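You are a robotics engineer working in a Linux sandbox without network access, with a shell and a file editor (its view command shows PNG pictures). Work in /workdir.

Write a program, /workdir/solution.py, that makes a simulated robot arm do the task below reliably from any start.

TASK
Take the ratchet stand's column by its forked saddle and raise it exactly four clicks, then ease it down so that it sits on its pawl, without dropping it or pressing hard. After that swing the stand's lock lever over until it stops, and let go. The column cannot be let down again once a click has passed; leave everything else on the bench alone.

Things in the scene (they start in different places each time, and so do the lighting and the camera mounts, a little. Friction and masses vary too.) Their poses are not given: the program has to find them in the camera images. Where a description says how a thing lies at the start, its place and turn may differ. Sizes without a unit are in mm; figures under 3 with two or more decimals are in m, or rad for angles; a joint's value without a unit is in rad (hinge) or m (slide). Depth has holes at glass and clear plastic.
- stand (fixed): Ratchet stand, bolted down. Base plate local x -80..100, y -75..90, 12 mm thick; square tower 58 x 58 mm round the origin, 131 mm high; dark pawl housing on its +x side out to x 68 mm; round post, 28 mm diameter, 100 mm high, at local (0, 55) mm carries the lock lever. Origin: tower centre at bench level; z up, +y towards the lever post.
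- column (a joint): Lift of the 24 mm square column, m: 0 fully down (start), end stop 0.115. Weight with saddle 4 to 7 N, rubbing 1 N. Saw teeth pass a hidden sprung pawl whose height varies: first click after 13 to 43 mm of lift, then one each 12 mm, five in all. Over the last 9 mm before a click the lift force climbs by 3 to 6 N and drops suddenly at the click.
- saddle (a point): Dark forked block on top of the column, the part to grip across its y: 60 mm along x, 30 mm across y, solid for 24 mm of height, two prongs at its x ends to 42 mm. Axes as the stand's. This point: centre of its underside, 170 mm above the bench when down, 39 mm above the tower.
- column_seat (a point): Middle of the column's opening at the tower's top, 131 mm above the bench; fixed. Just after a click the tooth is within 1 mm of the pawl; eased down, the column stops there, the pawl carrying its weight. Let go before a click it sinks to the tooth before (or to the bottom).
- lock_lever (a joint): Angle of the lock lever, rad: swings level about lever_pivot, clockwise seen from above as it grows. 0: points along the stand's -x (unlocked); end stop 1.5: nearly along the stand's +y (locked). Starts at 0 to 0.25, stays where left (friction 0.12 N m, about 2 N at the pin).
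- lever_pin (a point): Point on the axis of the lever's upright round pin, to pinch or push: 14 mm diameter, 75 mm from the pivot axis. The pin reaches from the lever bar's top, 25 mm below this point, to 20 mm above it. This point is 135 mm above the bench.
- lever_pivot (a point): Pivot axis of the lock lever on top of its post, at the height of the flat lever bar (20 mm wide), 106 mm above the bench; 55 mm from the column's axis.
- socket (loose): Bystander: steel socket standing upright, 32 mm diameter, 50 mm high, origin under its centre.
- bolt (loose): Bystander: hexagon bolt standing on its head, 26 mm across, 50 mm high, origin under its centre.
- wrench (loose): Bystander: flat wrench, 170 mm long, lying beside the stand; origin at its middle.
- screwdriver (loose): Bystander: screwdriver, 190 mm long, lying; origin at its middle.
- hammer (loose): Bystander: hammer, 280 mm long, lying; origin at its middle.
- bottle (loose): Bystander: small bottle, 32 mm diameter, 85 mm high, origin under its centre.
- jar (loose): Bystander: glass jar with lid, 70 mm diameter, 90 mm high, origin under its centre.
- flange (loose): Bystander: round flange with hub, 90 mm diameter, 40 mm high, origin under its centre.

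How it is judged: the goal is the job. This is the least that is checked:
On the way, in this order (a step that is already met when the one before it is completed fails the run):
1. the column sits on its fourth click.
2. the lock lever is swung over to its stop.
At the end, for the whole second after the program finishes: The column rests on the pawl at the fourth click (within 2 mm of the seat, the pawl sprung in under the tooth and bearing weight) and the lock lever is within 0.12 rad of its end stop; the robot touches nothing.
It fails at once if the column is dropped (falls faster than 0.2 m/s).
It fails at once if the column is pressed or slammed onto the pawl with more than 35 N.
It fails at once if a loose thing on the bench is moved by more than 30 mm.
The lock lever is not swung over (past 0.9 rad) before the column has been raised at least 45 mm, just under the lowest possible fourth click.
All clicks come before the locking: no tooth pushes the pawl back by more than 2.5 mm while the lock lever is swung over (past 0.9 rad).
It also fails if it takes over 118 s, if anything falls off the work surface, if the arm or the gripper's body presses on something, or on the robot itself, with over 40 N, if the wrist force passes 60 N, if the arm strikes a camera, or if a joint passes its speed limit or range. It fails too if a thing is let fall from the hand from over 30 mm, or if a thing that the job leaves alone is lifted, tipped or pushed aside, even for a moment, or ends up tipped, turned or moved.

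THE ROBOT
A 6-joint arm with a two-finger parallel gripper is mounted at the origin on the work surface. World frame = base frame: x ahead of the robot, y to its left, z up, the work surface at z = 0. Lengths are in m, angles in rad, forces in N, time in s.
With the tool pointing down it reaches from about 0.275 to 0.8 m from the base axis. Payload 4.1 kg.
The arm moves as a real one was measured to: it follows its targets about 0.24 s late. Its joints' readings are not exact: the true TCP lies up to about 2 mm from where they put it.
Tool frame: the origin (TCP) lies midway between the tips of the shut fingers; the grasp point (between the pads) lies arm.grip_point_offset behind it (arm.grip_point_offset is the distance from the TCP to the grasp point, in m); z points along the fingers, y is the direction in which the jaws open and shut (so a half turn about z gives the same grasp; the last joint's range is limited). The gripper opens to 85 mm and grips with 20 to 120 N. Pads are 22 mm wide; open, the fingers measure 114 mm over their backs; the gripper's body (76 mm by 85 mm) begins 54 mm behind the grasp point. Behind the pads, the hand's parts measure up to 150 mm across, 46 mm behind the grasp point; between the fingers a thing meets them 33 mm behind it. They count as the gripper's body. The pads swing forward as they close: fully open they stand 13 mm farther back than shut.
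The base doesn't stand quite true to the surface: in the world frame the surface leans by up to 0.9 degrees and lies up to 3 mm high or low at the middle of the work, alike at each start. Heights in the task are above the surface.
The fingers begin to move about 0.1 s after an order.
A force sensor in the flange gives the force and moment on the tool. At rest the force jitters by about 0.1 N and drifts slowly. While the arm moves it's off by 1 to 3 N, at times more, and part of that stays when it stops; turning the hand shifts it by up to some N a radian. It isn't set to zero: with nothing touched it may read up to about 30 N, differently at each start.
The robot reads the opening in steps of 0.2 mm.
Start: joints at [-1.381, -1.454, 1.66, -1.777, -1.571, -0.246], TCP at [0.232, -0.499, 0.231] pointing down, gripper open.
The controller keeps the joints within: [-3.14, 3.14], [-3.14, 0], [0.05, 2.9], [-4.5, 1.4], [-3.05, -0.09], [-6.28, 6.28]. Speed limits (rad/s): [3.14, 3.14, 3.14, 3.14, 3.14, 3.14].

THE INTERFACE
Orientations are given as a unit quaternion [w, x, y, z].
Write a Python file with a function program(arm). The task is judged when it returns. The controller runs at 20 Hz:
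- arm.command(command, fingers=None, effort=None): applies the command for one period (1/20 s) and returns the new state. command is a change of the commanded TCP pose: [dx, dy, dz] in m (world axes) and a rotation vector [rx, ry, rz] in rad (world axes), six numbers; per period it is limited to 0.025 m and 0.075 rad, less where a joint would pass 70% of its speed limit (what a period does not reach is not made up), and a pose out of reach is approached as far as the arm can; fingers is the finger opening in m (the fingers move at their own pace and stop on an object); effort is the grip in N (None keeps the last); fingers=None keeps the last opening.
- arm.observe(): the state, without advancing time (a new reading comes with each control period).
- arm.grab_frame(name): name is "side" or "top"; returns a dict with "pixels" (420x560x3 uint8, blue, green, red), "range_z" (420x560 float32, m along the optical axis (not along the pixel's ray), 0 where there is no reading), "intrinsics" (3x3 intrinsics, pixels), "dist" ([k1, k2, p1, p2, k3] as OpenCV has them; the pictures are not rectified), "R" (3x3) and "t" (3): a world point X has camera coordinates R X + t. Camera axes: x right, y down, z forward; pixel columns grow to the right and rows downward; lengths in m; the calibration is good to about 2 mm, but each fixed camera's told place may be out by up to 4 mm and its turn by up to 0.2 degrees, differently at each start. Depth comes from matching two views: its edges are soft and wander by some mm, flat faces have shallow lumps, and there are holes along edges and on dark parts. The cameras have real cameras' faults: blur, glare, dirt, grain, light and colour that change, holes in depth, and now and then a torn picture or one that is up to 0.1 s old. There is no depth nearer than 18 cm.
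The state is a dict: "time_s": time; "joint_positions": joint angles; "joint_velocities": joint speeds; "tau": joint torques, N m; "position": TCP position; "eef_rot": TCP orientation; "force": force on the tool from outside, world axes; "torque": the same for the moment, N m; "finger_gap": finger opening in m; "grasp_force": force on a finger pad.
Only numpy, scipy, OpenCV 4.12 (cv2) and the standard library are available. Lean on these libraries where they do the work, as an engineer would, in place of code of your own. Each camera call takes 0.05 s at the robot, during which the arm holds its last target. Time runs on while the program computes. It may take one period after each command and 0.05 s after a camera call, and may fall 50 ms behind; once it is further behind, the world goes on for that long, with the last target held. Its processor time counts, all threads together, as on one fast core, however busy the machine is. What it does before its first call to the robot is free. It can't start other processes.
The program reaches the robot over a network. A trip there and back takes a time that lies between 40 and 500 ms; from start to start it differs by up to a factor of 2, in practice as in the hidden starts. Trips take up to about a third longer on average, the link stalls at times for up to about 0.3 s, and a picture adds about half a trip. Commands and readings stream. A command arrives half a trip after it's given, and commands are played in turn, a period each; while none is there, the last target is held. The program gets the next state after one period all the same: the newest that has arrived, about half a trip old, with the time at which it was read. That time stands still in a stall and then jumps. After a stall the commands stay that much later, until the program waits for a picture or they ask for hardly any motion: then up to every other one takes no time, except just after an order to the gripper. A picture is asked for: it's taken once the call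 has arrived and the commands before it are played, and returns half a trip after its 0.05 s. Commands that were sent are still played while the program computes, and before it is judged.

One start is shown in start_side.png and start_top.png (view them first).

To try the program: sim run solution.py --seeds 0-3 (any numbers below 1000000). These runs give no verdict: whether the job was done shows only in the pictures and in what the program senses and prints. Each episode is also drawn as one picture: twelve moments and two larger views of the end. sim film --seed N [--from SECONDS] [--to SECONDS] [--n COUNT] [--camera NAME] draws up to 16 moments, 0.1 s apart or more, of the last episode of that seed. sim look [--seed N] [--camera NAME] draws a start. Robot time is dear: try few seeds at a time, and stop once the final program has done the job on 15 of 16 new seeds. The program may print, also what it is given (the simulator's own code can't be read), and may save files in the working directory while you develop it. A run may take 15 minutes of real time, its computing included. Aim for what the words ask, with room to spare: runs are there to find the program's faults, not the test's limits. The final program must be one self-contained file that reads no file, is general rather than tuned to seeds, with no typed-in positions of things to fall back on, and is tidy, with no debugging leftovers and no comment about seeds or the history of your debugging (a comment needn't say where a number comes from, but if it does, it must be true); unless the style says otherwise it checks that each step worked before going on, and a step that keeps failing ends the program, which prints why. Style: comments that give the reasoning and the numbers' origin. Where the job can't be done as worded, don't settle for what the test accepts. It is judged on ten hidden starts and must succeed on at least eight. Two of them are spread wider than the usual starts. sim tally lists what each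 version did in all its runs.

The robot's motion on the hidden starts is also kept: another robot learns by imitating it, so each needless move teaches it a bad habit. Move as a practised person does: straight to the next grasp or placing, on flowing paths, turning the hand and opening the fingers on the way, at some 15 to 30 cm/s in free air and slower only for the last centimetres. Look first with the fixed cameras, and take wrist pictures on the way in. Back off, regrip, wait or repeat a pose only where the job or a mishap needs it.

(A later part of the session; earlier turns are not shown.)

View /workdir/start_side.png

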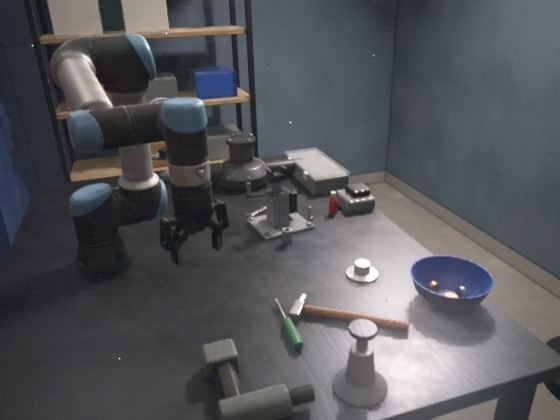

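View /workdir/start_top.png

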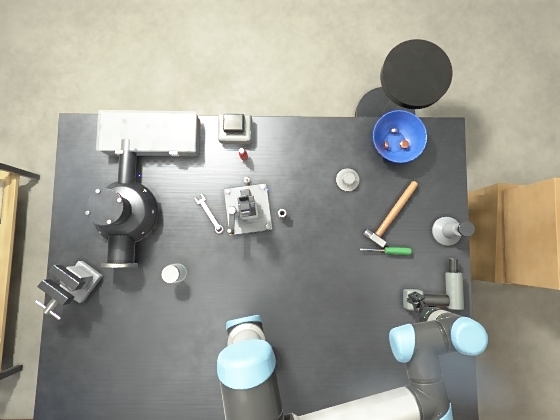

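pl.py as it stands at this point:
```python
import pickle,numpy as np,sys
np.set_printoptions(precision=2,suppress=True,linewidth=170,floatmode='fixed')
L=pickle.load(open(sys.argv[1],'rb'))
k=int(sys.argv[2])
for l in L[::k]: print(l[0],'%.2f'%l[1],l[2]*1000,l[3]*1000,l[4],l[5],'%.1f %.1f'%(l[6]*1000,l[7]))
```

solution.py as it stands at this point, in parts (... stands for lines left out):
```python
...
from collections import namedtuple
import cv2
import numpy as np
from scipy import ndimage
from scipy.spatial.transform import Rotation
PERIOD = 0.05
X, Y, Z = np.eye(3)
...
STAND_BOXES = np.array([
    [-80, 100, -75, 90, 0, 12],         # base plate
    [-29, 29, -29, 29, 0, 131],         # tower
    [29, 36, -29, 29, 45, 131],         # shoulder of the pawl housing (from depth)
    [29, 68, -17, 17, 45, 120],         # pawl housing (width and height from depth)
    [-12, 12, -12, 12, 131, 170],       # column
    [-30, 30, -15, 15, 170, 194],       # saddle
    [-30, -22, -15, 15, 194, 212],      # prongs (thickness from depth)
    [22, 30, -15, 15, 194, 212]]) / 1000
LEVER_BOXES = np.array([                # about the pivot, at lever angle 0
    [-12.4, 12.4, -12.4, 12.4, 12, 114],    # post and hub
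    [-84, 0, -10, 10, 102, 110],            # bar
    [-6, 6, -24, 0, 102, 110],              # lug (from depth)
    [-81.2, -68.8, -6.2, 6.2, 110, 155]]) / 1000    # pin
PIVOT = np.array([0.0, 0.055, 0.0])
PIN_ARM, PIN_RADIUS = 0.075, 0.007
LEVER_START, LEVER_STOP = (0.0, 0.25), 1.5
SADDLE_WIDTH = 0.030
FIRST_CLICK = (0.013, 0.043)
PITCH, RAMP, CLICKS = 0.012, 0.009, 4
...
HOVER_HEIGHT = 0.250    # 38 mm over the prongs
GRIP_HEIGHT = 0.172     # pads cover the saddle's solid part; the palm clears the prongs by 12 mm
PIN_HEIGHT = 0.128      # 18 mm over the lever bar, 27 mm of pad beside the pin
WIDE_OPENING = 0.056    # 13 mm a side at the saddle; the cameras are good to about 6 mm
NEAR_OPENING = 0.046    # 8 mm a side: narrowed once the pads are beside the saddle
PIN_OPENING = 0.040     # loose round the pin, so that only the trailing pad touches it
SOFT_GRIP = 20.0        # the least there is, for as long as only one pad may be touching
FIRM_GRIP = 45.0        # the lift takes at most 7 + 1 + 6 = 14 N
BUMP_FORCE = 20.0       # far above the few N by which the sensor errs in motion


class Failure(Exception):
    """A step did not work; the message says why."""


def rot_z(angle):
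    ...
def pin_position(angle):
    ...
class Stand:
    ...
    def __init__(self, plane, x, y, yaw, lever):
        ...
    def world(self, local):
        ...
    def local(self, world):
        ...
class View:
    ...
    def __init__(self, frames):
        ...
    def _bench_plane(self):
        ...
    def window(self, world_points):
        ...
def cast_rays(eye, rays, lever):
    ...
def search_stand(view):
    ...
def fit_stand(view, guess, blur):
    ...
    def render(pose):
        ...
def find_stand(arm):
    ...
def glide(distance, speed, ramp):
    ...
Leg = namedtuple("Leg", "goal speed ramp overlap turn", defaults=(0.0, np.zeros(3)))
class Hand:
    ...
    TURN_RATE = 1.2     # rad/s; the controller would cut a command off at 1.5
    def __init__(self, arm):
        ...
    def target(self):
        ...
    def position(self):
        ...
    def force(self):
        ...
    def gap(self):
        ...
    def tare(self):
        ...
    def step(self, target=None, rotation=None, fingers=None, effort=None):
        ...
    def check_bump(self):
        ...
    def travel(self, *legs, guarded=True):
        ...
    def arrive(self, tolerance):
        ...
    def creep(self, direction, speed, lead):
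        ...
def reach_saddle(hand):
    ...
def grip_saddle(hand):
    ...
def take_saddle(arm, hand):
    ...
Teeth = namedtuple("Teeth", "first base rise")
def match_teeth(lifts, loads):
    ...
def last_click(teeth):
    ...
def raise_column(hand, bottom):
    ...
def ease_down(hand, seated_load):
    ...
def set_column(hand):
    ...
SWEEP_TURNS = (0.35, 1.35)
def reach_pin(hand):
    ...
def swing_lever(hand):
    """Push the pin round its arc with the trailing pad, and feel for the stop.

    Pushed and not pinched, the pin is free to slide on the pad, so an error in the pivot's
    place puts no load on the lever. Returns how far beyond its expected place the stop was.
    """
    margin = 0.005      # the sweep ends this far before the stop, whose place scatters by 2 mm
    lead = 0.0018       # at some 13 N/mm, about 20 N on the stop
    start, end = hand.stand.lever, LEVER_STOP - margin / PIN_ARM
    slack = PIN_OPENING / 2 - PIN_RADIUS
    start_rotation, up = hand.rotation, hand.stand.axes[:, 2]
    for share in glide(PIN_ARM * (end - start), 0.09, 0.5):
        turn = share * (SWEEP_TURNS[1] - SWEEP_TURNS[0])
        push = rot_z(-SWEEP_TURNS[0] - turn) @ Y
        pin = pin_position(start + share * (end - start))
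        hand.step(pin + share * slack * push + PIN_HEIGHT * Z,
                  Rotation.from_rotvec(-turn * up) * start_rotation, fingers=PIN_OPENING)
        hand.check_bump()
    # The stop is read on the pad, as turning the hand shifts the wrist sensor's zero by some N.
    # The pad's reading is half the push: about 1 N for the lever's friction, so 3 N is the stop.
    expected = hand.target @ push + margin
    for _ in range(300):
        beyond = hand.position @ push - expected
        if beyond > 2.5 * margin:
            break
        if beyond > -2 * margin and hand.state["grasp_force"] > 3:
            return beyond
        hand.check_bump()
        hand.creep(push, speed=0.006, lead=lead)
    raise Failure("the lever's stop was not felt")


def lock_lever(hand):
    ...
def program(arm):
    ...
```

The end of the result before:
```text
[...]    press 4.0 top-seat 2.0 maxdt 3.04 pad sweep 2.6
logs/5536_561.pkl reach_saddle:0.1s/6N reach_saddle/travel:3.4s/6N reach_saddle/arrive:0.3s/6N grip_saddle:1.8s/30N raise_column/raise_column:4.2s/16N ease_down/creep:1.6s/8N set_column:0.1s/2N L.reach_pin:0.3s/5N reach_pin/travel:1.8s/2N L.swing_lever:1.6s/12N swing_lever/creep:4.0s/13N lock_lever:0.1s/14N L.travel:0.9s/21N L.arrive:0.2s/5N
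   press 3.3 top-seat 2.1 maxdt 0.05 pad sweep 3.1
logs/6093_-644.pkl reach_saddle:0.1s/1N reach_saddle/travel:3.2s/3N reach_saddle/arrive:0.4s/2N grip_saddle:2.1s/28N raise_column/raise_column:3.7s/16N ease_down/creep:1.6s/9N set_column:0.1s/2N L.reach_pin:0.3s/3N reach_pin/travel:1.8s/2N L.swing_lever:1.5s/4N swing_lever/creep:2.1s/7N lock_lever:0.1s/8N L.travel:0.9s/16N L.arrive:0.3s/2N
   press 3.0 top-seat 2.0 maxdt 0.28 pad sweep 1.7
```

```bash
cd /workdir; python3 pl.py logs/5536_561.pkl 1 | grep -A200 lock_lever/swing | awk 'NR>8 && (NR<50 || NR%4==0)'
```

```bash
cd /workdir; sim film --seed 8 --from 13.5 --to 23.5 --n 12
```

```text
lock_lever/swing_lever 16.17 [-70.69  78.30 128.00] [-74.93  57.18 129.53] [-1.21 -0.44 -0.24] [ 0.02  0.05 -0.04] 40.0 0.0
lock_lever/swing_lever 16.22 [-68.94  82.89 128.00] [-74.87  57.88 129.01] [-1.70 -0.68  0.02] [ 0.02  0.05 -0.03] 40.0 0.0
lock_lever/swing_lever 16.27 [-66.91  87.36 128.00] [-74.75  59.08 128.66] [-1.34 -0.51  0.15] [ 0.01  0.06 -0.04] 40.0 0.0
lock_lever/swing_lever 16.32 [-64.60  91.70 128.00] [-74.51  60.84 128.43] [-1.78 -0.85 -0.25] [ 0.00  0.06 -0.04] 40.0 0.0
lock_lever/swing_lever 16.37 [-62.04  95.90 128.00] [-74.11  63.22 128.28] [-1.21 -0.36 -0.06] [ 0.01  0.06 -0.04] 40.0 0.0
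lock_lever/swing_lever 16.42 [-59.22  99.92 128.00] [-73.50  66.18 128.18] [-1.92 -0.31 -0.66] [ 0.02  0.06 -0.04] 40.0 0.0
lock_lever/swing_lever 16.47 [-56.15 103.77 128.00] [-72.65  69.59 128.12] [-1.87  0.32 -0.56] [ 0.02  0.07 -0.04] 40.0 0.0
lock_lever/swing_lever 16.52 [-52.85 107.42 128.00] [-71.54  73.36 128.09] [-2.19 -0.40 -0.22] [ 0.04  0.06 -0.05] 40.0 0.0
lock_lever/swing_lever 16.57 [-49.34 110.87 128.00] [-70.47  77.15 128.00] [-10.07  -3.29   2.70] [-0.59  1.97 -0.21] 40.0 2.9
lock_lever/swing_lever 16.62 [-45.61 114.10 128.00] [-69.05  81.24 127.88] [-10.70  -1.72   1.90] [-0.48  2.26 -0.24] 40.0 3.1
lock_lever/swing_lever 16.67 [-41.69 117.09 128.00] [-67.25  85.43 127.73] [-11.47  -1.85   0.53] [-0.33  2.26 -0.21] 40.0 3.0
lock_lever/swing_lever 16.72 [-37.58 119.84 128.00] [-65.12  89.61 127.69] [-10.49  -0.78   0.21] [-0.20  2.12 -0.21] 40.0 2.8
lock_lever/swing_lever 16.77 [-33.31 122.34 128.00] [-62.67  93.69 127.69] [-10.58   0.45   0.23] [-0.10  1.98 -0.18] 40.0 2.7
lock_lever/swing_lever 16.82 [-28.89 124.57 128.00] [-59.95  97.66 127.69] [-10.01  -0.76   0.57] [-0.02  1.85 -0.17] 40.0 2.5
lock_lever/swing_lever 16.87 [-24.33 126.53 128.00] [-57.00 101.48 127.72] [-9.71 -0.35 -0.75] [ 0.05  1.74 -0.16] 40.0 2.3
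lock_lever/swing_lever 16.92 [-19.66 128.21 128.00] [-53.81 105.12 127.74] [-9.74  0.38  0.07] [ 0.11  1.63 -0.14] 40.0 2.2
lock_lever/swing_lever 16.97 [-14.95 129.59 128.00] [-50.42 108.60 127.75] [-8.99  1.07 -0.25] [ 0.18  1.54 -0.13] 40.0 2.1
lock_lever/swing_lever 17.02 [-10.41 130.62 128.00] [-46.81 111.86 127.78] [-9.05  0.16  0.77] [ 0.23  1.46 -0.13] 40.0 2.0
lock_lever/swing_lever 17.07 [ -6.34 131.33 128.00] [-42.99 114.90 127.81] [-8.70  1.48  0.74] [ 0.28  1.38 -0.13] 40.0 1.9
lock_lever/swing_lever 17.12 [ -2.97 131.75 128.00] [-39.00 117.72 127.83] [-8.55  2.05  0.39] [ 0.32  1.31 -0.11] 40.0 1.8
lock_lever/swing_lever 17.17 [ -0.47 131.98 128.00] [-34.84 120.29 127.85] [-8.79  1.81  0.73] [ 0.36  1.25 -0.10] 40.0 1.8
lock_lever/swing_lever 17.22 [  1.14 132.08 128.00] [-30.53 122.61 127.88] [-8.64  1.99  0.71] [ 0.39  1.17 -0.09] 40.0 1.7
lock_lever/swing_lever 17.27 [  2.00 132.12 128.00] [-26.12 124.66 127.90] [-8.63  1.84  0.35] [ 0.42  1.10 -0.09] 40.0 1.6
lock_lever/swing_lever 17.32 [  2.33 132.14 128.00] [-21.68 126.42 127.91] [-8.29  1.99 -0.21] [ 0.45  1.03 -0.09] 40.0 1.6
lock_lever/swing_lever 17.37 [  2.41 132.14 128.00] [-17.35 127.89 127.92] [-8.26  2.72 -0.42] [ 0.45  0.96 -0.08] 40.0 1.5
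swing_lever/creep 17.42 [  2.41 132.14 128.00] [-13.28 129.07 127.92] [-7.26  2.24  0.63] [ 0.47  0.86 -0.07] 40.0 1.4
swing_lever/creep 17.47 [  2.41 132.14 128.00] [ -9.65 129.98 127.92] [-7.73  2.12 -0.21] [ 0.46  0.79 -0.06] 40.0 1.3
swing_lever/creep 17.52 [  2.41 132.14 128.00] [ -6.56 130.67 127.90] [-7.80  2.32 -0.05] [ 0.45  0.71 -0.05] 40.0 1.2
swing_lever/creep 17.57 [  2.41 132.14 128.00] [ -4.08 131.17 127.89] [-7.68  2.51  0.40] [ 0.43  0.65 -0.05] 40.0 1.1
swing_lever/creep 17.62 [  2.41 132.14 128.00] [ -2.18 131.52 127.91] [-7.45  2.62 -0.26] [ 0.39  0.62 -0.05] 40.0 1.1
swing_lever/creep 17.67 [  2.41 132.14 128.00] [ -0.79 131.76 127.93] [-7.48  2.75  0.80] [ 0.36  0.58 -0.04] 40.0 1.0
swing_lever/creep 17.72 [  2.41 132.14 128.00] [  0.20 131.92 127.92] [-7.16  2.59  0.44] [ 0.33  0.56 -0.03] 40.0 1.0
swing_lever/creep 17.77 [  2.41 132.14 128.00] [  0.89 132.02 127.93] [-7.13  2.57  0.40] [ 0.31  0.54 -0.03] 40.0 0.9
swing_lever/creep 17.82 [  2.69 132.20 128.00] [  1.34 132.09 127.92] [-7.18  2.07  0.24] [ 0.28  0.52 -0.03] 40.0 0.9
swing_lever/creep 17.87 [  2.98 132.27 128.00] [  1.65 132.14 127.93] [-7.41  2.09  0.43] [ 0.27  0.51 -0.03] 40.0 0.9
swing_lever/creep 17.92 [  3.28 132.33 128.00] [  1.85 132.16 127.93] [-7.01  1.39  0.29] [ 0.26  0.50 -0.04] 40.0 0.9
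swing_lever/creep 17.97 [  3.57 132.40 128.00] [  1.99 132.18 127.93] [-6.96  1.61  0.53] [ 0.26  0.51 -0.03] 40.0 0.9
swing_lever/creep 18.02 [  3.78 132.45 128.00] [  2.08 132.20 127.93] [-6.88  1.84  0.52] [ 0.25  0.50 -0.03] 40.0 0.9
swing_lever/creep 18.07 [  3.87 132.47 128.00] [  2.17 132.22 127.94] [-6.80  1.96  0.24] [ 0.25  0.50 -0.04] 40.0 0.9
swing_lever/creep 18.12 [  3.95 132.49 128.00] [  2.28 132.24 127.93] [-7.11  1.74  0.43] [ 0.27  0.51 -0.04] 40.0 0.9
swing_lever/creep 18.17 [  4.07 132.51 128.00] [  2.44 132.28 127.93] [-6.97  2.15  0.68] [ 0.29  0.52 -0.03] 40.0 0.9
swing_lever/creep 18.32 [  4.63 132.64 128.00] [  3.06 132.45 127.93] [-7.03  2.07  0.12] [ 0.31  0.52 -0.05] 40.0 0.9
swing_lever/creep 18.52 [  5.36 132.80 128.00] [  3.72 132.59 127.92] [-6.97  2.08  0.35] [ 0.33  0.52 -0.05] 40.0 0.9
swing_lever/creep 18.72 [  6.02 132.95 128.00] [  4.41 132.75 127.91] [-6.88  2.07 -0.06] [ 0.33  0.52 -0.04] 40.0 0.9
swing_lever/creep 18.92 [  6.73 133.11 128.00] [  5.10 132.92 127.90] [-7.19  2.45  0.01] [ 0.33  0.51 -0.03] 40.0 0.9
swing_lever/creep 19.12 [  7.40 133.26 128.00] [  5.78 133.08 127.90] [-7.31  2.19  0.12] [ 0.37  0.51 -0.04] 40.0 0.9
swing_lever/creep 19.32 [  8.10 133.42 128.00] [  6.48 133.22 127.90] [-7.19  2.39  0.10] [ 0.34  0.50 -0.03] 40.0 0.9
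swing_lever/creep 19.52 [  8.78 133.57 128.00] [  7.17 133.39 127.90] [-6.93  2.86  0.33] [ 0.38  0.51 -0.04] 40.0 0.8
swing_lever/creep 19.72 [  9.48 133.73 128.00] [  7.86 133.54 127.89] [-7.33  2.67  0.34] [ 0.35  0.49 -0.03] 40.0 0.8
swing_lever/creep 19.92 [ 10.17 133.88 128.00] [  8.55 133.69 127.90] [-7.36  2.71  0.27] [ 0.36  0.49 -0.03] 40.0 0.8
swing_lever/creep 20.12 [ 10.86 134.04 128.00] [  9.24 133.85 127.89] [-7.56  2.74  0.18] [ 0.35  0.49 -0.03] 40.0 0.8
swing_lever/creep 20.32 [ 11.55 134.19 128.00] [  9.93 134.00 127.90] [-7.42  2.30  0.04] [ 0.33  0.48 -0.03] 40.0 0.8
swing_lever/creep 20.52 [ 12.24 134.35 128.00] [ 10.62 134.14 127.90] [-7.57  1.67 -0.12] [ 0.31  0.47 -0.02] 40.0 0.8
swing_lever/creep 20.72 [ 12.93 134.50 128.00] [ 11.31 134.28 127.90] [-7.29  2.20 -0.26] [ 0.28  0.47 -0.03] 40.0 0.8
swing_lever/creep 20.92 [ 13.62 134.66 128.00] [ 12.01 134.42 127.90] [-7.21  2.06  0.09] [ 0.23  0.46 -0.02] 40.0 0.8
swing_lever/creep 21.12 [ 14.31 134.81 128.00] [ 12.70 134.56 127.89] [-7.49  1.62 -0.20] [ 0.17  0.43 -0.02] 40.0 0.8
swing_lever/creep 21.32 [ 14.94 134.95 128.00] [ 13.24 134.66 127.86] [-10.68   0.91   1.40] [ 0.02  1.33 -0.02] 40.0 2.5
lock_lever/travel 21.52 [ 15.02 134.97 128.64] [ 13.52 134.72 127.78] [-17.10   0.11   4.41] [-0.22  3.06 -0.06] 40.0 5.8
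lock_lever/travel 21.72 [ 15.02 134.97 141.64] [ 14.57 134.89 127.98] [-5.47  1.24  0.16] [ 0.06 -0.04  0.00] 47.1 0.0
lock_lever/travel 21.92 [ 15.02 134.97 170.67] [ 14.90 134.97 129.91] [-5.85  0.78 -0.37] [ 0.06 -0.02  0.00] 55.9 0.0
lock_lever/travel 22.12 [ 15.02 134.97 193.53] [ 15.02 134.93 143.12] [-5.87  0.91 -1.05] [ 0.05 -0.01  0.01] 55.9 0.0
lock_lever/travel 22.32 [ 15.02 134.97 198.00] [ 15.36 134.88 167.97] [-5.06  1.06 -0.65] [ 0.04 -0.01 -0.01] 55.9 0.0
lock_lever/arrive 22.52 [ 15.02 134.97 198.00] [ 15.35 134.89 188.41] [-4.78  1.61 -0.31] [ 0.05 -0.01 -0.00] 55.9 0.0
```

```text
picture: /workdir/pics/part_0_8.png
```

View /workdir/pics/part_0_8.png

```bash
cd /workdir; python3 - <<'E'
s=open('solution.py').read()
def rep(a,b):
    global s
    assert s.count(a)==1,a
    s=s.replace(a,b)
rep("BUMP_FORCE = 20.0       # far above the few N by which the sensor errs in motion","BUMP_FORCE = 28.0       # well above the lever's push plus the sensor's drift (12 N as measured)")
rep("The pad's reading is half the push: about 1 N for the lever's friction, so 3 N is the stop.","The pad reads half the push: about 1 N here for the lever's friction, so 3 N is the stop.")
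open('solution.py','w').write(s)
E
sed -n 195,520p solution.py
```

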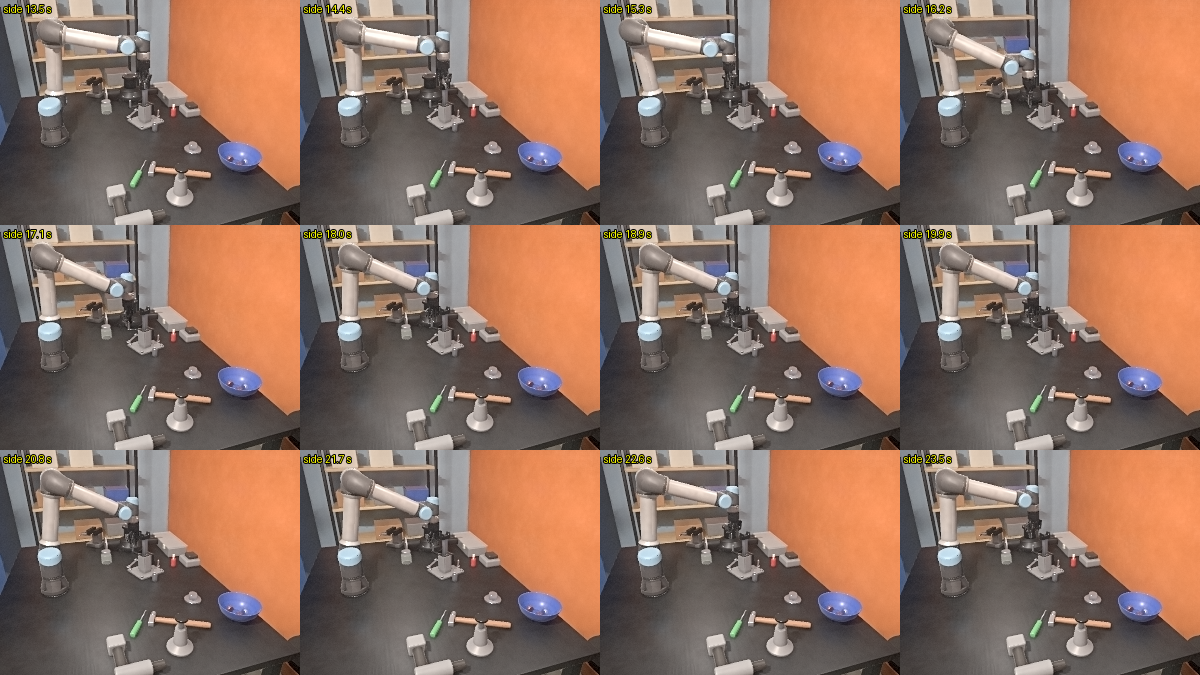

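```text
    pose, steps = np.array(guess), np.array([0.0015, 0.0015, 0.02, 0.03])
    for _ in range(10):
        model = render(pose)
        jacobian = np.stack([(render(pose + d) - render(pose - d))[valid] / 2
                             for d in np.diag(steps)], axis=1)
        sigma = 0.003 + 0.4 * np.hypot(*np.gradient(model))[valid]
        misfit = (seen - model)[valid] / sigma
        weight = 1 / (1 + (misfit / 2) ** 2)
        jacobian /= sigma[:, None]
        move = np.linalg.solve(jacobian.T @ (jacobian * weight[:, None]) + np.eye(4),
                               jacobian.T @ (weight * misfit))
        pose += move * steps
        if abs(move).max() < 0.1:
            break
    above_plate = (view.eye[2] + view.rays[window][..., 2] * model)[valid] > 0.04
    on_stand = above_plate & (model[valid] < far)
    return pose, np.sum(on_stand & (abs(misfit) < 2.5)) / max(on_stand.sum(), 100)


def find_stand(arm):
    """Look with both fixed cameras; look again if the model does not match."""
    for _ in range(3):
        top, side = (View([arm.grab_frame(name) for _ in range(3)]) for name in ("top", "side"))
        pose, agreement = fit_stand(top, search_stand(top), blur=0.7)
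        if agreement < 0.7:
            continue
        # Each camera's mount is out by some mm, independently, so place and bench plane are
        # averaged. The angles are far plainer from above and are kept.
        side_pose, side_agreement = fit_stand(side, pose, blur=1.0)
        if side_agreement > 0.6 and np.linalg.norm((side_pose - pose)[:2]) < 0.02:
            pose[:2] = (pose[:2] + side_pose[:2]) / 2
        return Stand((top.plane + side.plane) / 2, *pose[:3], np.clip(pose[3], *LEVER_START))
    raise Failure("the stand was not recognised in the depth pictures")


# ================================ Moving the hand ================================

def glide(distance, speed, ramp):
    """Shares of the way, one per period: cruise at `speed` between smooth ramps of `ramp` s."""
    cruise = np.ones(max(int(np.ceil(distance / speed / PERIOD)), 1))
    rate = np.convolve(cruise, np.hanning(round(ramp / PERIOD) + 2)[1:-1])
    return np.cumsum(rate) / rate.sum()


# A straight piece of a path. It sets off `overlap` s before the piece before it ends, which
# rounds the corner between them. `turn` is a world rotation vector spread over the piece.
Leg = namedtuple("Leg", "goal speed ramp overlap turn", defaults=(0.0, np.zeros(3)))


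class Hand:
    """The commanded pose and the latest readings, with positions and forces in local axes."""

    TURN_RATE = 1.2     # rad/s; the controller would cut a command off at 1.5

    def __init__(self, arm):
        self.arm = arm
        self.state = arm.observe()
        self.world_target = np.array(self.state["position"])
        self.rotation = Rotation.from_quat(np.roll(self.state["eef_rot"], -1))
        self.stand = None
        self.recent_forces = [self.state["force"]]
        self.tare()

    @property
    def target(self):
        return self.stand.local(self.world_target)

    @property
    def position(self):
        return self.stand.local(self.state["position"])

    @property
    def force(self):
        return (self.state["force"] - self.zero_force) @ self.stand.axes

    @property
    def gap(self):
        return self.state["finger_gap"]

    def tare(self):
        self.zero_force = np.mean(self.recent_forces, axis=0)

    def step(self, target=None, rotation=None, fingers=None, effort=None):
        """Command one period; what is left out stays as it is."""
        goal = self.world_target if target is None else self.stand.world(target)
        rotation = self.rotation if rotation is None else rotation
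        change = np.r_[goal - self.world_target, (rotation * self.rotation.inv()).as_rotvec()]
        self.state = self.arm.command(change, fingers, effort)
        self.world_target, self.rotation = goal, rotation
        self.recent_forces = self.recent_forces[-4:] + [self.state["force"]]

    def check_bump(self):
        if np.linalg.norm(self.force) > BUMP_FORCE:
            # The command has run on ahead: take it back to where the hand is.
            for _ in range(10):
                self.step(self.target + np.clip(self.position - self.target, -0.012, 0.012))
            raise Failure("the hand ran into something")

    def travel(self, *legs, guarded=True):
        """Follow the legs as one flowing path."""
        start, start_rotation = self.target, self.rotation
        pieces, corner, end = [], start, 0
        for leg in legs:
            shift = leg.goal - corner
            length = max(np.linalg.norm(shift),
                         np.linalg.norm(leg.turn) / self.TURN_RATE * leg.speed)
            shares = glide(length, leg.speed, leg.ramp)
            first = max(end - round(leg.overlap / PERIOD), 0)
            pieces.append((first, shares, np.r_[shift, leg.turn]))
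            corner, end = leg.goal, first + len(shares)
        for i in range(max(first + len(shares) for first, shares, _ in pieces)):
            done = sum(shares[min(i - first, len(shares) - 1)] * change
                       for first, shares, change in pieces if i >= first)
            self.step(start + done[:3], Rotation.from_rotvec(done[3:]) * start_rotation)
            if guarded:
                self.check_bump()

    def arrive(self, tolerance):
        """Let the lagging arm come within `tolerance` of its command."""
        for _ in range(60):
            if np.linalg.norm(self.position - self.target) < tolerance:
                return
            self.step()
            self.check_bump()
        raise Failure("the arm did not reach its target")

    def creep(self, direction, speed, lead):
        """One period along `direction`, at most `lead` ahead of the measured position."""
        room = lead - (self.target - self.position) @ direction
        self.step(self.target + np.clip(room, 0, speed * PERIOD) * direction)


# ================================== The column ==================================

def reach_saddle(hand):
    """Fly over the stand and down round the saddle, jaws across its y."""
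    stand = hand.stand
    # Of the two equal grasps take the one that turns the wrist least, given the base's swing.
    swing = (np.arctan2(stand.origin[1], stand.origin[0])
             - np.arctan2(hand.world_target[1], hand.world_target[0]))
    carried = Rotation.from_rotvec(swing * Z) * hand.rotation
    grasp = min((Rotation.from_matrix(stand.axes @ np.diag([s, -s, -1])) for s in (1, -1)),
                key=lambda r: (r * carried.inv()).magnitude())
    hand.step(fingers=WIDE_OPENING, effort=SOFT_GRIP)
    hand.travel(Leg(HOVER_HEIGHT * Z, 0.28, 0.6, turn=(grasp * hand.rotation.inv()).as_rotvec()),
                Leg(GRIP_HEIGHT * Z, 0.14, 0.5, overlap=0.5))
    hand.step(fingers=NEAR_OPENING)
    hand.arrive(0.002)


def grip_saddle(hand):
    """Close on the saddle, moving the hand over to its middle as soon as one pad touches."""
    finger_lead = 0.005     # 2.5 mm a pad at the 8 N/mm measured sideways is some 20 N
    unseen_give = 35e3      # N/m; measured give of the hand that the joints do not show
    hand.tare()
    opening, middle, effort = NEAR_OPENING, hand.target[1], SOFT_GRIP
    for _ in range(120):
        side, slack = hand.force[1], hand.gap - SADDLE_WIDTH
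        if slack < -0.004:
            raise Failure("the fingers closed past the saddle's width")
        gripped = slack < 0.002 and hand.state["grasp_force"] > 0.7 * SOFT_GRIP
        if gripped and effort == FIRM_GRIP and abs(side) < 4:
            # The saddle's middle is local y = 0: correct the cameras' estimate for the lever.
            hand.stand.origin = hand.stand.world(hand.position[1] * Y)
            return
        if abs(side) > 2:
            middle = hand.position[1] + side / unseen_give + np.sign(side) * max(slack, 0) / 2
        if gripped:
            opening, effort = 0.0, FIRM_GRIP
        elif abs(side) < 8:
            opening = min(opening, max(opening - 0.001, hand.gap - finger_lead))
        shift = np.clip(middle - hand.target[1], -0.001, 0.001)
        hand.step(hand.target + shift * Y, fingers=opening, effort=effort)
    raise Failure("the grip on the saddle did not settle")


def take_saddle(arm, hand):
    """Find and grip the saddle; after a miss, clear the cameras' view and try once more."""
    home, home_rotation = hand.world_target, hand.rotation
    for last_try in (False, True):
        hand.stand = find_stand(arm)
        try:
            reach_saddle(hand)
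            return grip_saddle(hand)
        except Failure as failure:
            hand.step(fingers=WIDE_OPENING)
            legs = [Leg(hand.target * [1, 1, 0] + HOVER_HEIGHT * Z, 0.14, 0.5)]
            if last_try:
                hand.travel(*legs, guarded=False)
                raise
            print(f"Trying again: {failure}.")
            turn = (home_rotation * hand.rotation.inv()).as_rotvec()
            hand.travel(*legs, Leg(hand.stand.local(home), 0.28, 0.6, 0.3, turn), guarded=False)
            hand.arrive(0.002)
            hand.tare()


# first: lift at the first click; base: load between the teeth; rise: load that a tooth adds.
Teeth = namedtuple("Teeth", "first base rise")


def match_teeth(lifts, loads):
    """Fit the ratchet's saw-tooth to the load so far; None until a click is plainly past.

    Fitting the whole record, rather than counting drops, bridges the readings lost in a stall.
    """
    lifts, loads = np.array(lifts), np.array(loads)
    if len(lifts) < 10:
        return None
    firsts = np.arange(FIRST_CLICK[0] - 0.003, FIRST_CLICK[1] + 0.003, 0.0001)
    ahead = firsts[:, None] - lifts
    ahead = np.where(ahead > 0, ahead, ahead % PITCH)       # to the next click
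    # As measured: meeting a tooth adds 55% of its load at once and the rest along the ramp,
    # and both the onset and the drop take about a millimetre.
    shape = np.interp(ahead, [0, 0.0005, RAMP - 0.001, RAMP, PITCH - 0.0005, PITCH],
                      [0.5, 1, 0.55, 0, 0, 0.5])
    shape[firsts[:, None] - lifts > RAMP] = 0
    centred = shape - shape.mean(1, keepdims=True)
    power = (centred ** 2).sum(1) + 1e-6
    rises = np.maximum(centred @ loads / power, 0)
    best = np.argmax(rises ** 2 * power)        # the least squared error
    # A tooth adds 3 N or more; half of that is still well clear of the noise.
    if rises[best] < 1.5 or lifts.max() < firsts[best] + 0.002:
        return None
    return Teeth(firsts[best], loads.mean() - rises[best] * shape[best].mean(), rises[best])


def last_click(teeth):
    return teeth.first + (CLICKS - 1) * PITCH


def raise_column(hand, bottom):
    """Lift in one stroke to just past the fourth click, and return the teeth as felt."""
    speed = 0.018       # a reading each 0.9 mm: three in the 3 mm lull after a click
    overrun = 0.0025    # surely past the click, yet 9 mm short of the fifth
    lifts, loads, teeth, rate, read_at = [], [], None, 0.0, None
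    for _ in range(300):
        lift, load = hand.position[2] - bottom, -hand.force[2]
        if load > 30:
            raise Failure("the column is jammed")
        # The first 2 mm only take up the weight.
        if hand.state["time_s"] != read_at and lift > 0.002:
            read_at = hand.state["time_s"]
            lifts.append(lift)
            loads.append(load)
            teeth = match_teeth(lifts, loads)
        if teeth is None:
            if lift > FIRST_CLICK[1] + 0.008:
                raise Failure("no click was felt")
            goal = lift + 2 * PITCH     # the fourth click is at least this far off
        elif lift > last_click(teeth) + 0.001:
            return teeth
        else:
            goal = last_click(teeth) + overrun
        remaining = max(goal - (hand.target[2] - bottom), 0)
        rate = min(speed, rate + speed / 4, remaining / 0.15)       # soft start and stop
        hand.step(hand.target + rate * PERIOD * Z)
    raise Failure("the column did not reach its fourth click")


def ease_down(hand, seated_load):
    """Lower until the load on the hand falls below `seated_load`: the stand bears the column."""
    # At the 15 N/mm measured vertically, this lead cannot press with more than about 8 N.
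    for _ in range(900):
        if -hand.force[2] < seated_load:
            return
        hand.creep(-Z, speed=0.004, lead=0.0005)
    raise Failure("the column did not come to rest")


def set_column(hand):
    """Leave the column on its fourth click, with the hand open round the saddle."""
    bottom = hand.position[2]
    try:
        teeth = raise_column(hand, bottom)
        # Going down, the 1 N of rubbing changes sides and takes 2 N off the load, so only a
        # clearly larger fall is the pawl's doing.
        seated_load = min(1.0, teeth.base - 4.5)
        for _ in range(2):
            ease_down(hand, seated_load)
            # It stops at the fourth click only if the pawl has sprung in under that tooth.
            lift = hand.position[2] - bottom
            if abs(lift - last_click(teeth)) < 0.003:
                print(f"Column seated at {lift * 1000:.1f} mm; "
                      f"first click felt at {teeth.first * 1000:.1f} mm.")
                return
            top = hand.target * [1, 1, 0] + (bottom + last_click(teeth) + 0.005) * Z
            hand.travel(Leg(top, 0.018, 0.2), guarded=False)
            hand.arrive(0.0015)
        raise Failure("the column does not stay on its fourth click")
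    except Failure:
        ease_down(hand, seated_load=0.0)        # never let go of a hanging column
        raise
    finally:
        hand.step(fingers=WIDE_OPENING)


# =================================== The lever ===================================

# Clockwise turn of the hand from the saddle grasp, at the start and end of the sweep. The
# jaws roughly follow the pin's path; the start is turned so that the gripper's body passes
# the raised saddle with about 18 mm to spare.
SWEEP_TURNS = (0.35, 1.35)


def reach_pin(hand):
    """Slide off the saddle's -x end and come down with a finger on each side of the pin."""
    for _ in range(40):
        if hand.gap > SADDLE_WIDTH + 0.002:
            break
        hand.step()
    else:
        raise Failure("the fingers did not let go of the saddle")
    pin, clear = pin_position(hand.stand.lever), hand.target[2] + 0.006
    hand.travel(Leg(np.array([pin[0], 0, clear]), 0.18, 0.4),
                Leg(pin + clear * Z, 0.18, 0.4, 0.35, -SWEEP_TURNS[0] * hand.stand.axes[:, 2]),
                Leg(pin + PIN_HEIGHT * Z, 0.18, 0.5, 0.45))


def swing_lever(hand):
    """Push the pin round its arc with the trailing pad, and feel for the stop.

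    Pushed and not pinched, the pin is free to slide on the pad, so an error in the pivot's
    place puts no load on the lever. Returns how far beyond its expected place the stop was.
    """
    margin = 0.005      # the sweep ends this far before the stop, whose place scatters by 2 mm
```

```bash
cd /workdir; python3 - <<'E'
s=open('solution.py').read()
def rep(a,b):
    global s
    assert s.count(a)==1,a
    s=s.replace(a,b)
rep("more than about 8 N","more than about 10 N")
rep("lead=0.0005","lead=0.0007")
rep("last_click(teeth)) < 0.003","last_click(teeth)) < 0.0015")
open('solution.py','w').write(s)
E
sim run solution.py --seeds 1000-1007
```

```text
seed 1000: ran (22.11 s, 0.53 s of it while the program computed)
  peaks (forces smoothed over 0.04 s; joint_speed as a share of its limit): {'wrist_N': 16.4, 'joint_speed': 0.33}
  printed:
    Column seated at 57.6 mm; first click felt at 21.4 mm.
    Lever at its stop, felt -1.8 mm from where it was expected.
    Done.
seed 1001: ran (21.47 s, 0.47 s of it while the program computed)
  peaks (forces smoothed over 0.04 s; joint_speed as a share of its limit): {'wrist_N': 16.9, 'joint_speed': 0.33}
  printed:
    Column seated at 52.2 mm; first click felt at 15.8 mm.
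    Lever at its stop, felt +1.2 mm from where it was expected.
    Done.
seed 1002: ran (22.1 s, 0.37 s of it while the program computed)
  peaks (forces smoothed over 0.04 s; joint_speed as a share of its limit): {'wrist_N': 17.18, 'joint_speed': 0.33}
  printed:
    Column seated at 65.4 mm; first click felt at 29.2 mm.
    Lever at its stop, felt -0.2 mm from where it was expected.
    Done.
seed 1003: ran (22.92 s, 0.28 s of it while the program computed)
  peaks (forces smoothed over 0.04 s; joint_speed as a share of its limit): {'wrist_N': 16.8, 'joint_speed': 0.33}
  printed:
    Column seated at 68.9 mm; first click felt at 32.7 mm.
    Lever at its stop, felt +3.3 mm from where it was expected.
    Done.
seed 1004: ran (23.6 s, 0.43 s of it while the program computed)
  peaks (forces smoothed over 0.04 s; joint_speed as a share of its limit): {'wrist_N': 22.15, 'joint_speed': 0.34}
  printed:
    Column seated at 52.9 mm; first click felt at 16.7 mm.
    Lever at its stop, felt +2.3 mm from where it was expected.
    Done.
seed 1005: ran (22.3 s, 0.38 s of it while the program computed)
  peaks (forces smoothed over 0.04 s; joint_speed as a share of its limit): {'wrist_N': 16.42, 'joint_speed': 0.36}
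  printed:
    Column seated at 54.0 mm; first click felt at 17.6 mm.
    Lever at its stop, felt +3.3 mm from where it was expected.
    Done.
seed 1006: ran (21.71 s, 0.42 s of it while the program computed)
  peaks (forces smoothed over 0.04 s; joint_speed as a share of its limit): {'wrist_N': 16.68, 'joint_speed': 0.32}
  printed:
    Column seated at 56.1 mm; first click felt at 19.8 mm.
    Lever at its stop, felt +0.9 mm from where it was expected.
    Done.
seed 1007: ran (23.26 s, 0.42 s of it while the program computed)
  peaks (forces smoothed over 0.04 s; joint_speed as a share of its limit): {'wrist_N': 17.13, 'joint_speed': 0.32}
  printed:
    Column seated at 62.6 mm; first click felt at 26.5 mm.
    Lever at its stop, felt +3.9 mm from where it was expected.
    Done.
seed 1000 drawn, picture: /workdir/pics/film_32_1000.png
seed 1001 drawn, picture: /workdir/pics/film_32_1001.png
seed 1002 drawn, picture: /workdir/pics/film_32_1002.png
seed 1003 drawn, picture: /workdir/pics/film_32_1003.png
seed 1004 drawn, picture: /workdir/pics/film_32_1004.png
seed 1005 drawn, picture: /workdir/pics/film_32_1005.png
seed 1006 drawn, picture: /workdir/pics/film_32_1006.png
seed 1007 drawn, picture: /workdir/pics/film_32_1007.png
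8 run
```

```bash
cd /workdir; sim run solution.py --seeds 1008-1015 | grep -v drawn; sim tally; python3 - <<'E'
import cv2,glob,numpy as np
ims=[]
for s in range(1000,1016):
    im=cv2.imread(sorted(glob.glob(f'pics/film_*_{s}.png'))[-1])
    ims.append(cv2.resize(im[675+110:675+350,600+170:600+470],(480,384),interpolation=cv2.INTER_CUBIC))
cv2.imwrite('pics/a.png',np.vstack([np.hstack(ims[i:i+4]) for i in range(0,16,4)]))
E
```

View /workdir/pics/a.png

```text
seed 1008: ran (21.77 s, 0.42 s of it while the program computed)
  peaks (forces smoothed over 0.04 s; joint_speed as a share of its limit): {'wrist_N': 16.05, 'joint_speed': 0.32}
  printed:
    Column seated at 73.5 mm; first click felt at 37.2 mm.
    Lever at its stop, felt -2.5 mm from where it was expected.
    Done.
seed 1009: ran (23.9 s, 0.37 s of it while the program computed)
  peaks (forces smoothed over 0.04 s; joint_speed as a share of its limit): {'wrist_N': 18.46, 'joint_speed': 0.33}
  printed:
    Column seated at 66.0 mm; first click felt at 29.8 mm.
    Lever at its stop, felt +3.5 mm from where it was expected.
    Done.
seed 1010: ran (22.88 s, 0.51 s of it while the program computed)
  peaks (forces smoothed over 0.04 s; joint_speed as a share of its limit): {'wrist_N': 16.89, 'joint_speed': 0.33}
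  printed:
    Column seated at 75.4 mm; first click felt at 39.2 mm.
    Lever at its stop, felt +4.6 mm from where it was expected.
    Done.
seed 1011: ran (21.85 s, 0.42 s of it while the program computed)
  peaks (forces smoothed over 0.04 s; joint_speed as a share of its limit): {'wrist_N': 17.8, 'joint_speed': 0.37}
  printed:
    Column seated at 74.5 mm; first click felt at 38.2 mm.
    Lever at its stop, felt -4.1 mm from where it was expected.
    Done.
seed 1012: ran (19.82 s, 0.3 s of it while the program computed)
  peaks (forces smoothed over 0.04 s; joint_speed as a share of its limit): {'wrist_N': 15.2, 'joint_speed': 0.33}
  printed:
    Column seated at 50.9 mm; first click felt at 14.7 mm.
    Lever at its stop, felt -2.0 mm from where it was expected.
    Done.
seed 1013: ran (23.43 s, 0.31 s of it while the program computed)
  peaks (forces smoothed over 0.04 s; joint_speed as a share of its limit): {'wrist_N': 17.29, 'joint_speed': 0.36}
  printed:
    Column seated at 64.8 mm; first click felt at 28.5 mm.
    Lever at its stop, felt +3.6 mm from where it was expected.
    Done.
seed 1014: ran (23.44 s, 0.28 s of it while the program computed)
  peaks (forces smoothed over 0.04 s; joint_speed as a share of its limit): {'wrist_N': 15.32, 'joint_speed': 0.33}
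  printed:
    Column seated at 74.4 mm; first click felt at 38.1 mm.
    Lever at its stop, felt +1.1 mm from where it was expected.
    Done.
seed 1015: ran (24.98 s, 0.36 s of it while the program computed)
  peaks (forces smoothed over 0.04 s; joint_speed as a share of its limit): {'wrist_N': 18.28, 'joint_speed': 0.33}
  printed:
    Column seated at 69.6 mm; first click felt at 33.3 mm.
    Lever at its stop, felt +3.2 mm from where it was expected.
    Done.
8 run
version 1, grab.py: 1 runs, on seeds 0; peak wrist force 0 N, highest fall 0 mm, largest shift of a thing to be left alone 0 mm
version 2, grab.py: 11 runs, on seeds 1-11; peak wrist force 0 N, highest fall 0 mm, largest shift of a thing to be left alone 0 mm
version 3, probe.py: 1 runs, on seeds 0; peak wrist force 18 N, highest fall 0 mm, largest shift of a thing to be left alone 0 mm
version 4, dbg.py: 2 runs, on seeds 0-1; peak wrist force 18 N, highest fall 0 mm, largest shift of a thing to be left alone 0 mm
version 5, dbg.py: 6 runs, on seeds 2-6,11; peak wrist force 18 N, highest fall 0 mm, largest shift of a thing to be left alone 0 mm
version 6, dbg.py: 1 runs, on seeds 7; peak wrist force 27 N, highest fall 0 mm, largest shift of a thing to be left alone 0 mm
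version 7, dbg.py: 1 runs, on seeds 8; peak wrist force 26 N, highest fall 0 mm, largest shift of a thing to be left alone 0 mm
version 8, dbg.py: 1 runs, on seeds 9; peak wrist force 20 N, highest fall 0 mm, largest shift of a thing to be left alone 0 mm
version 9, solution.py as it stands: 16 runs, on seeds 1000-1015; peak wrist force 22 N, highest fall 0 mm, largest shift of a thing to be left alone 0 mm
```

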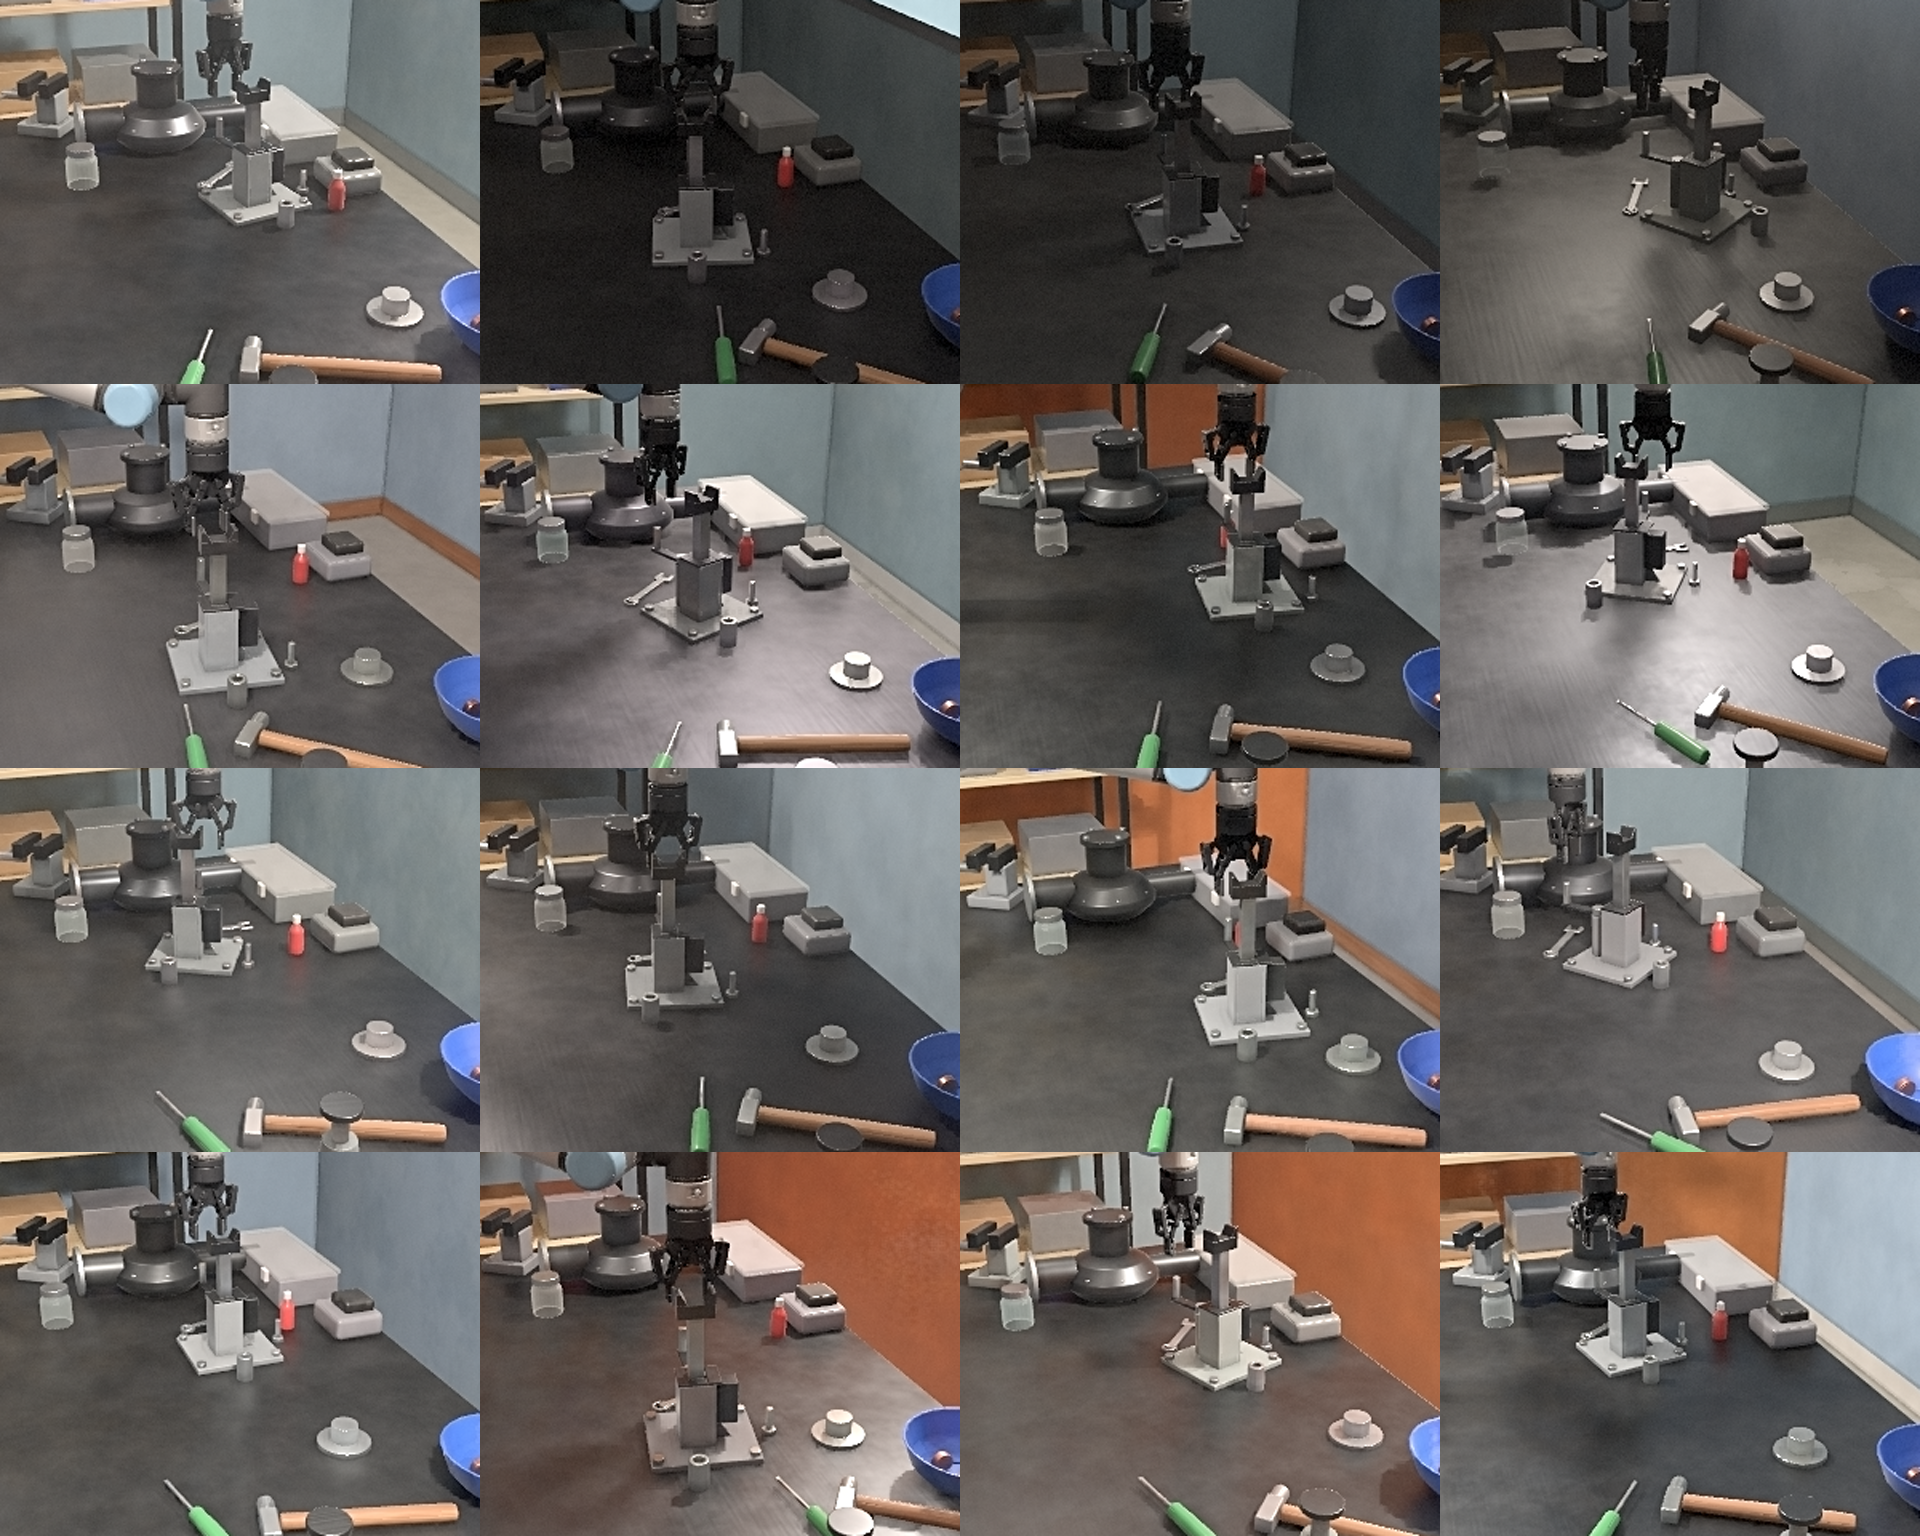

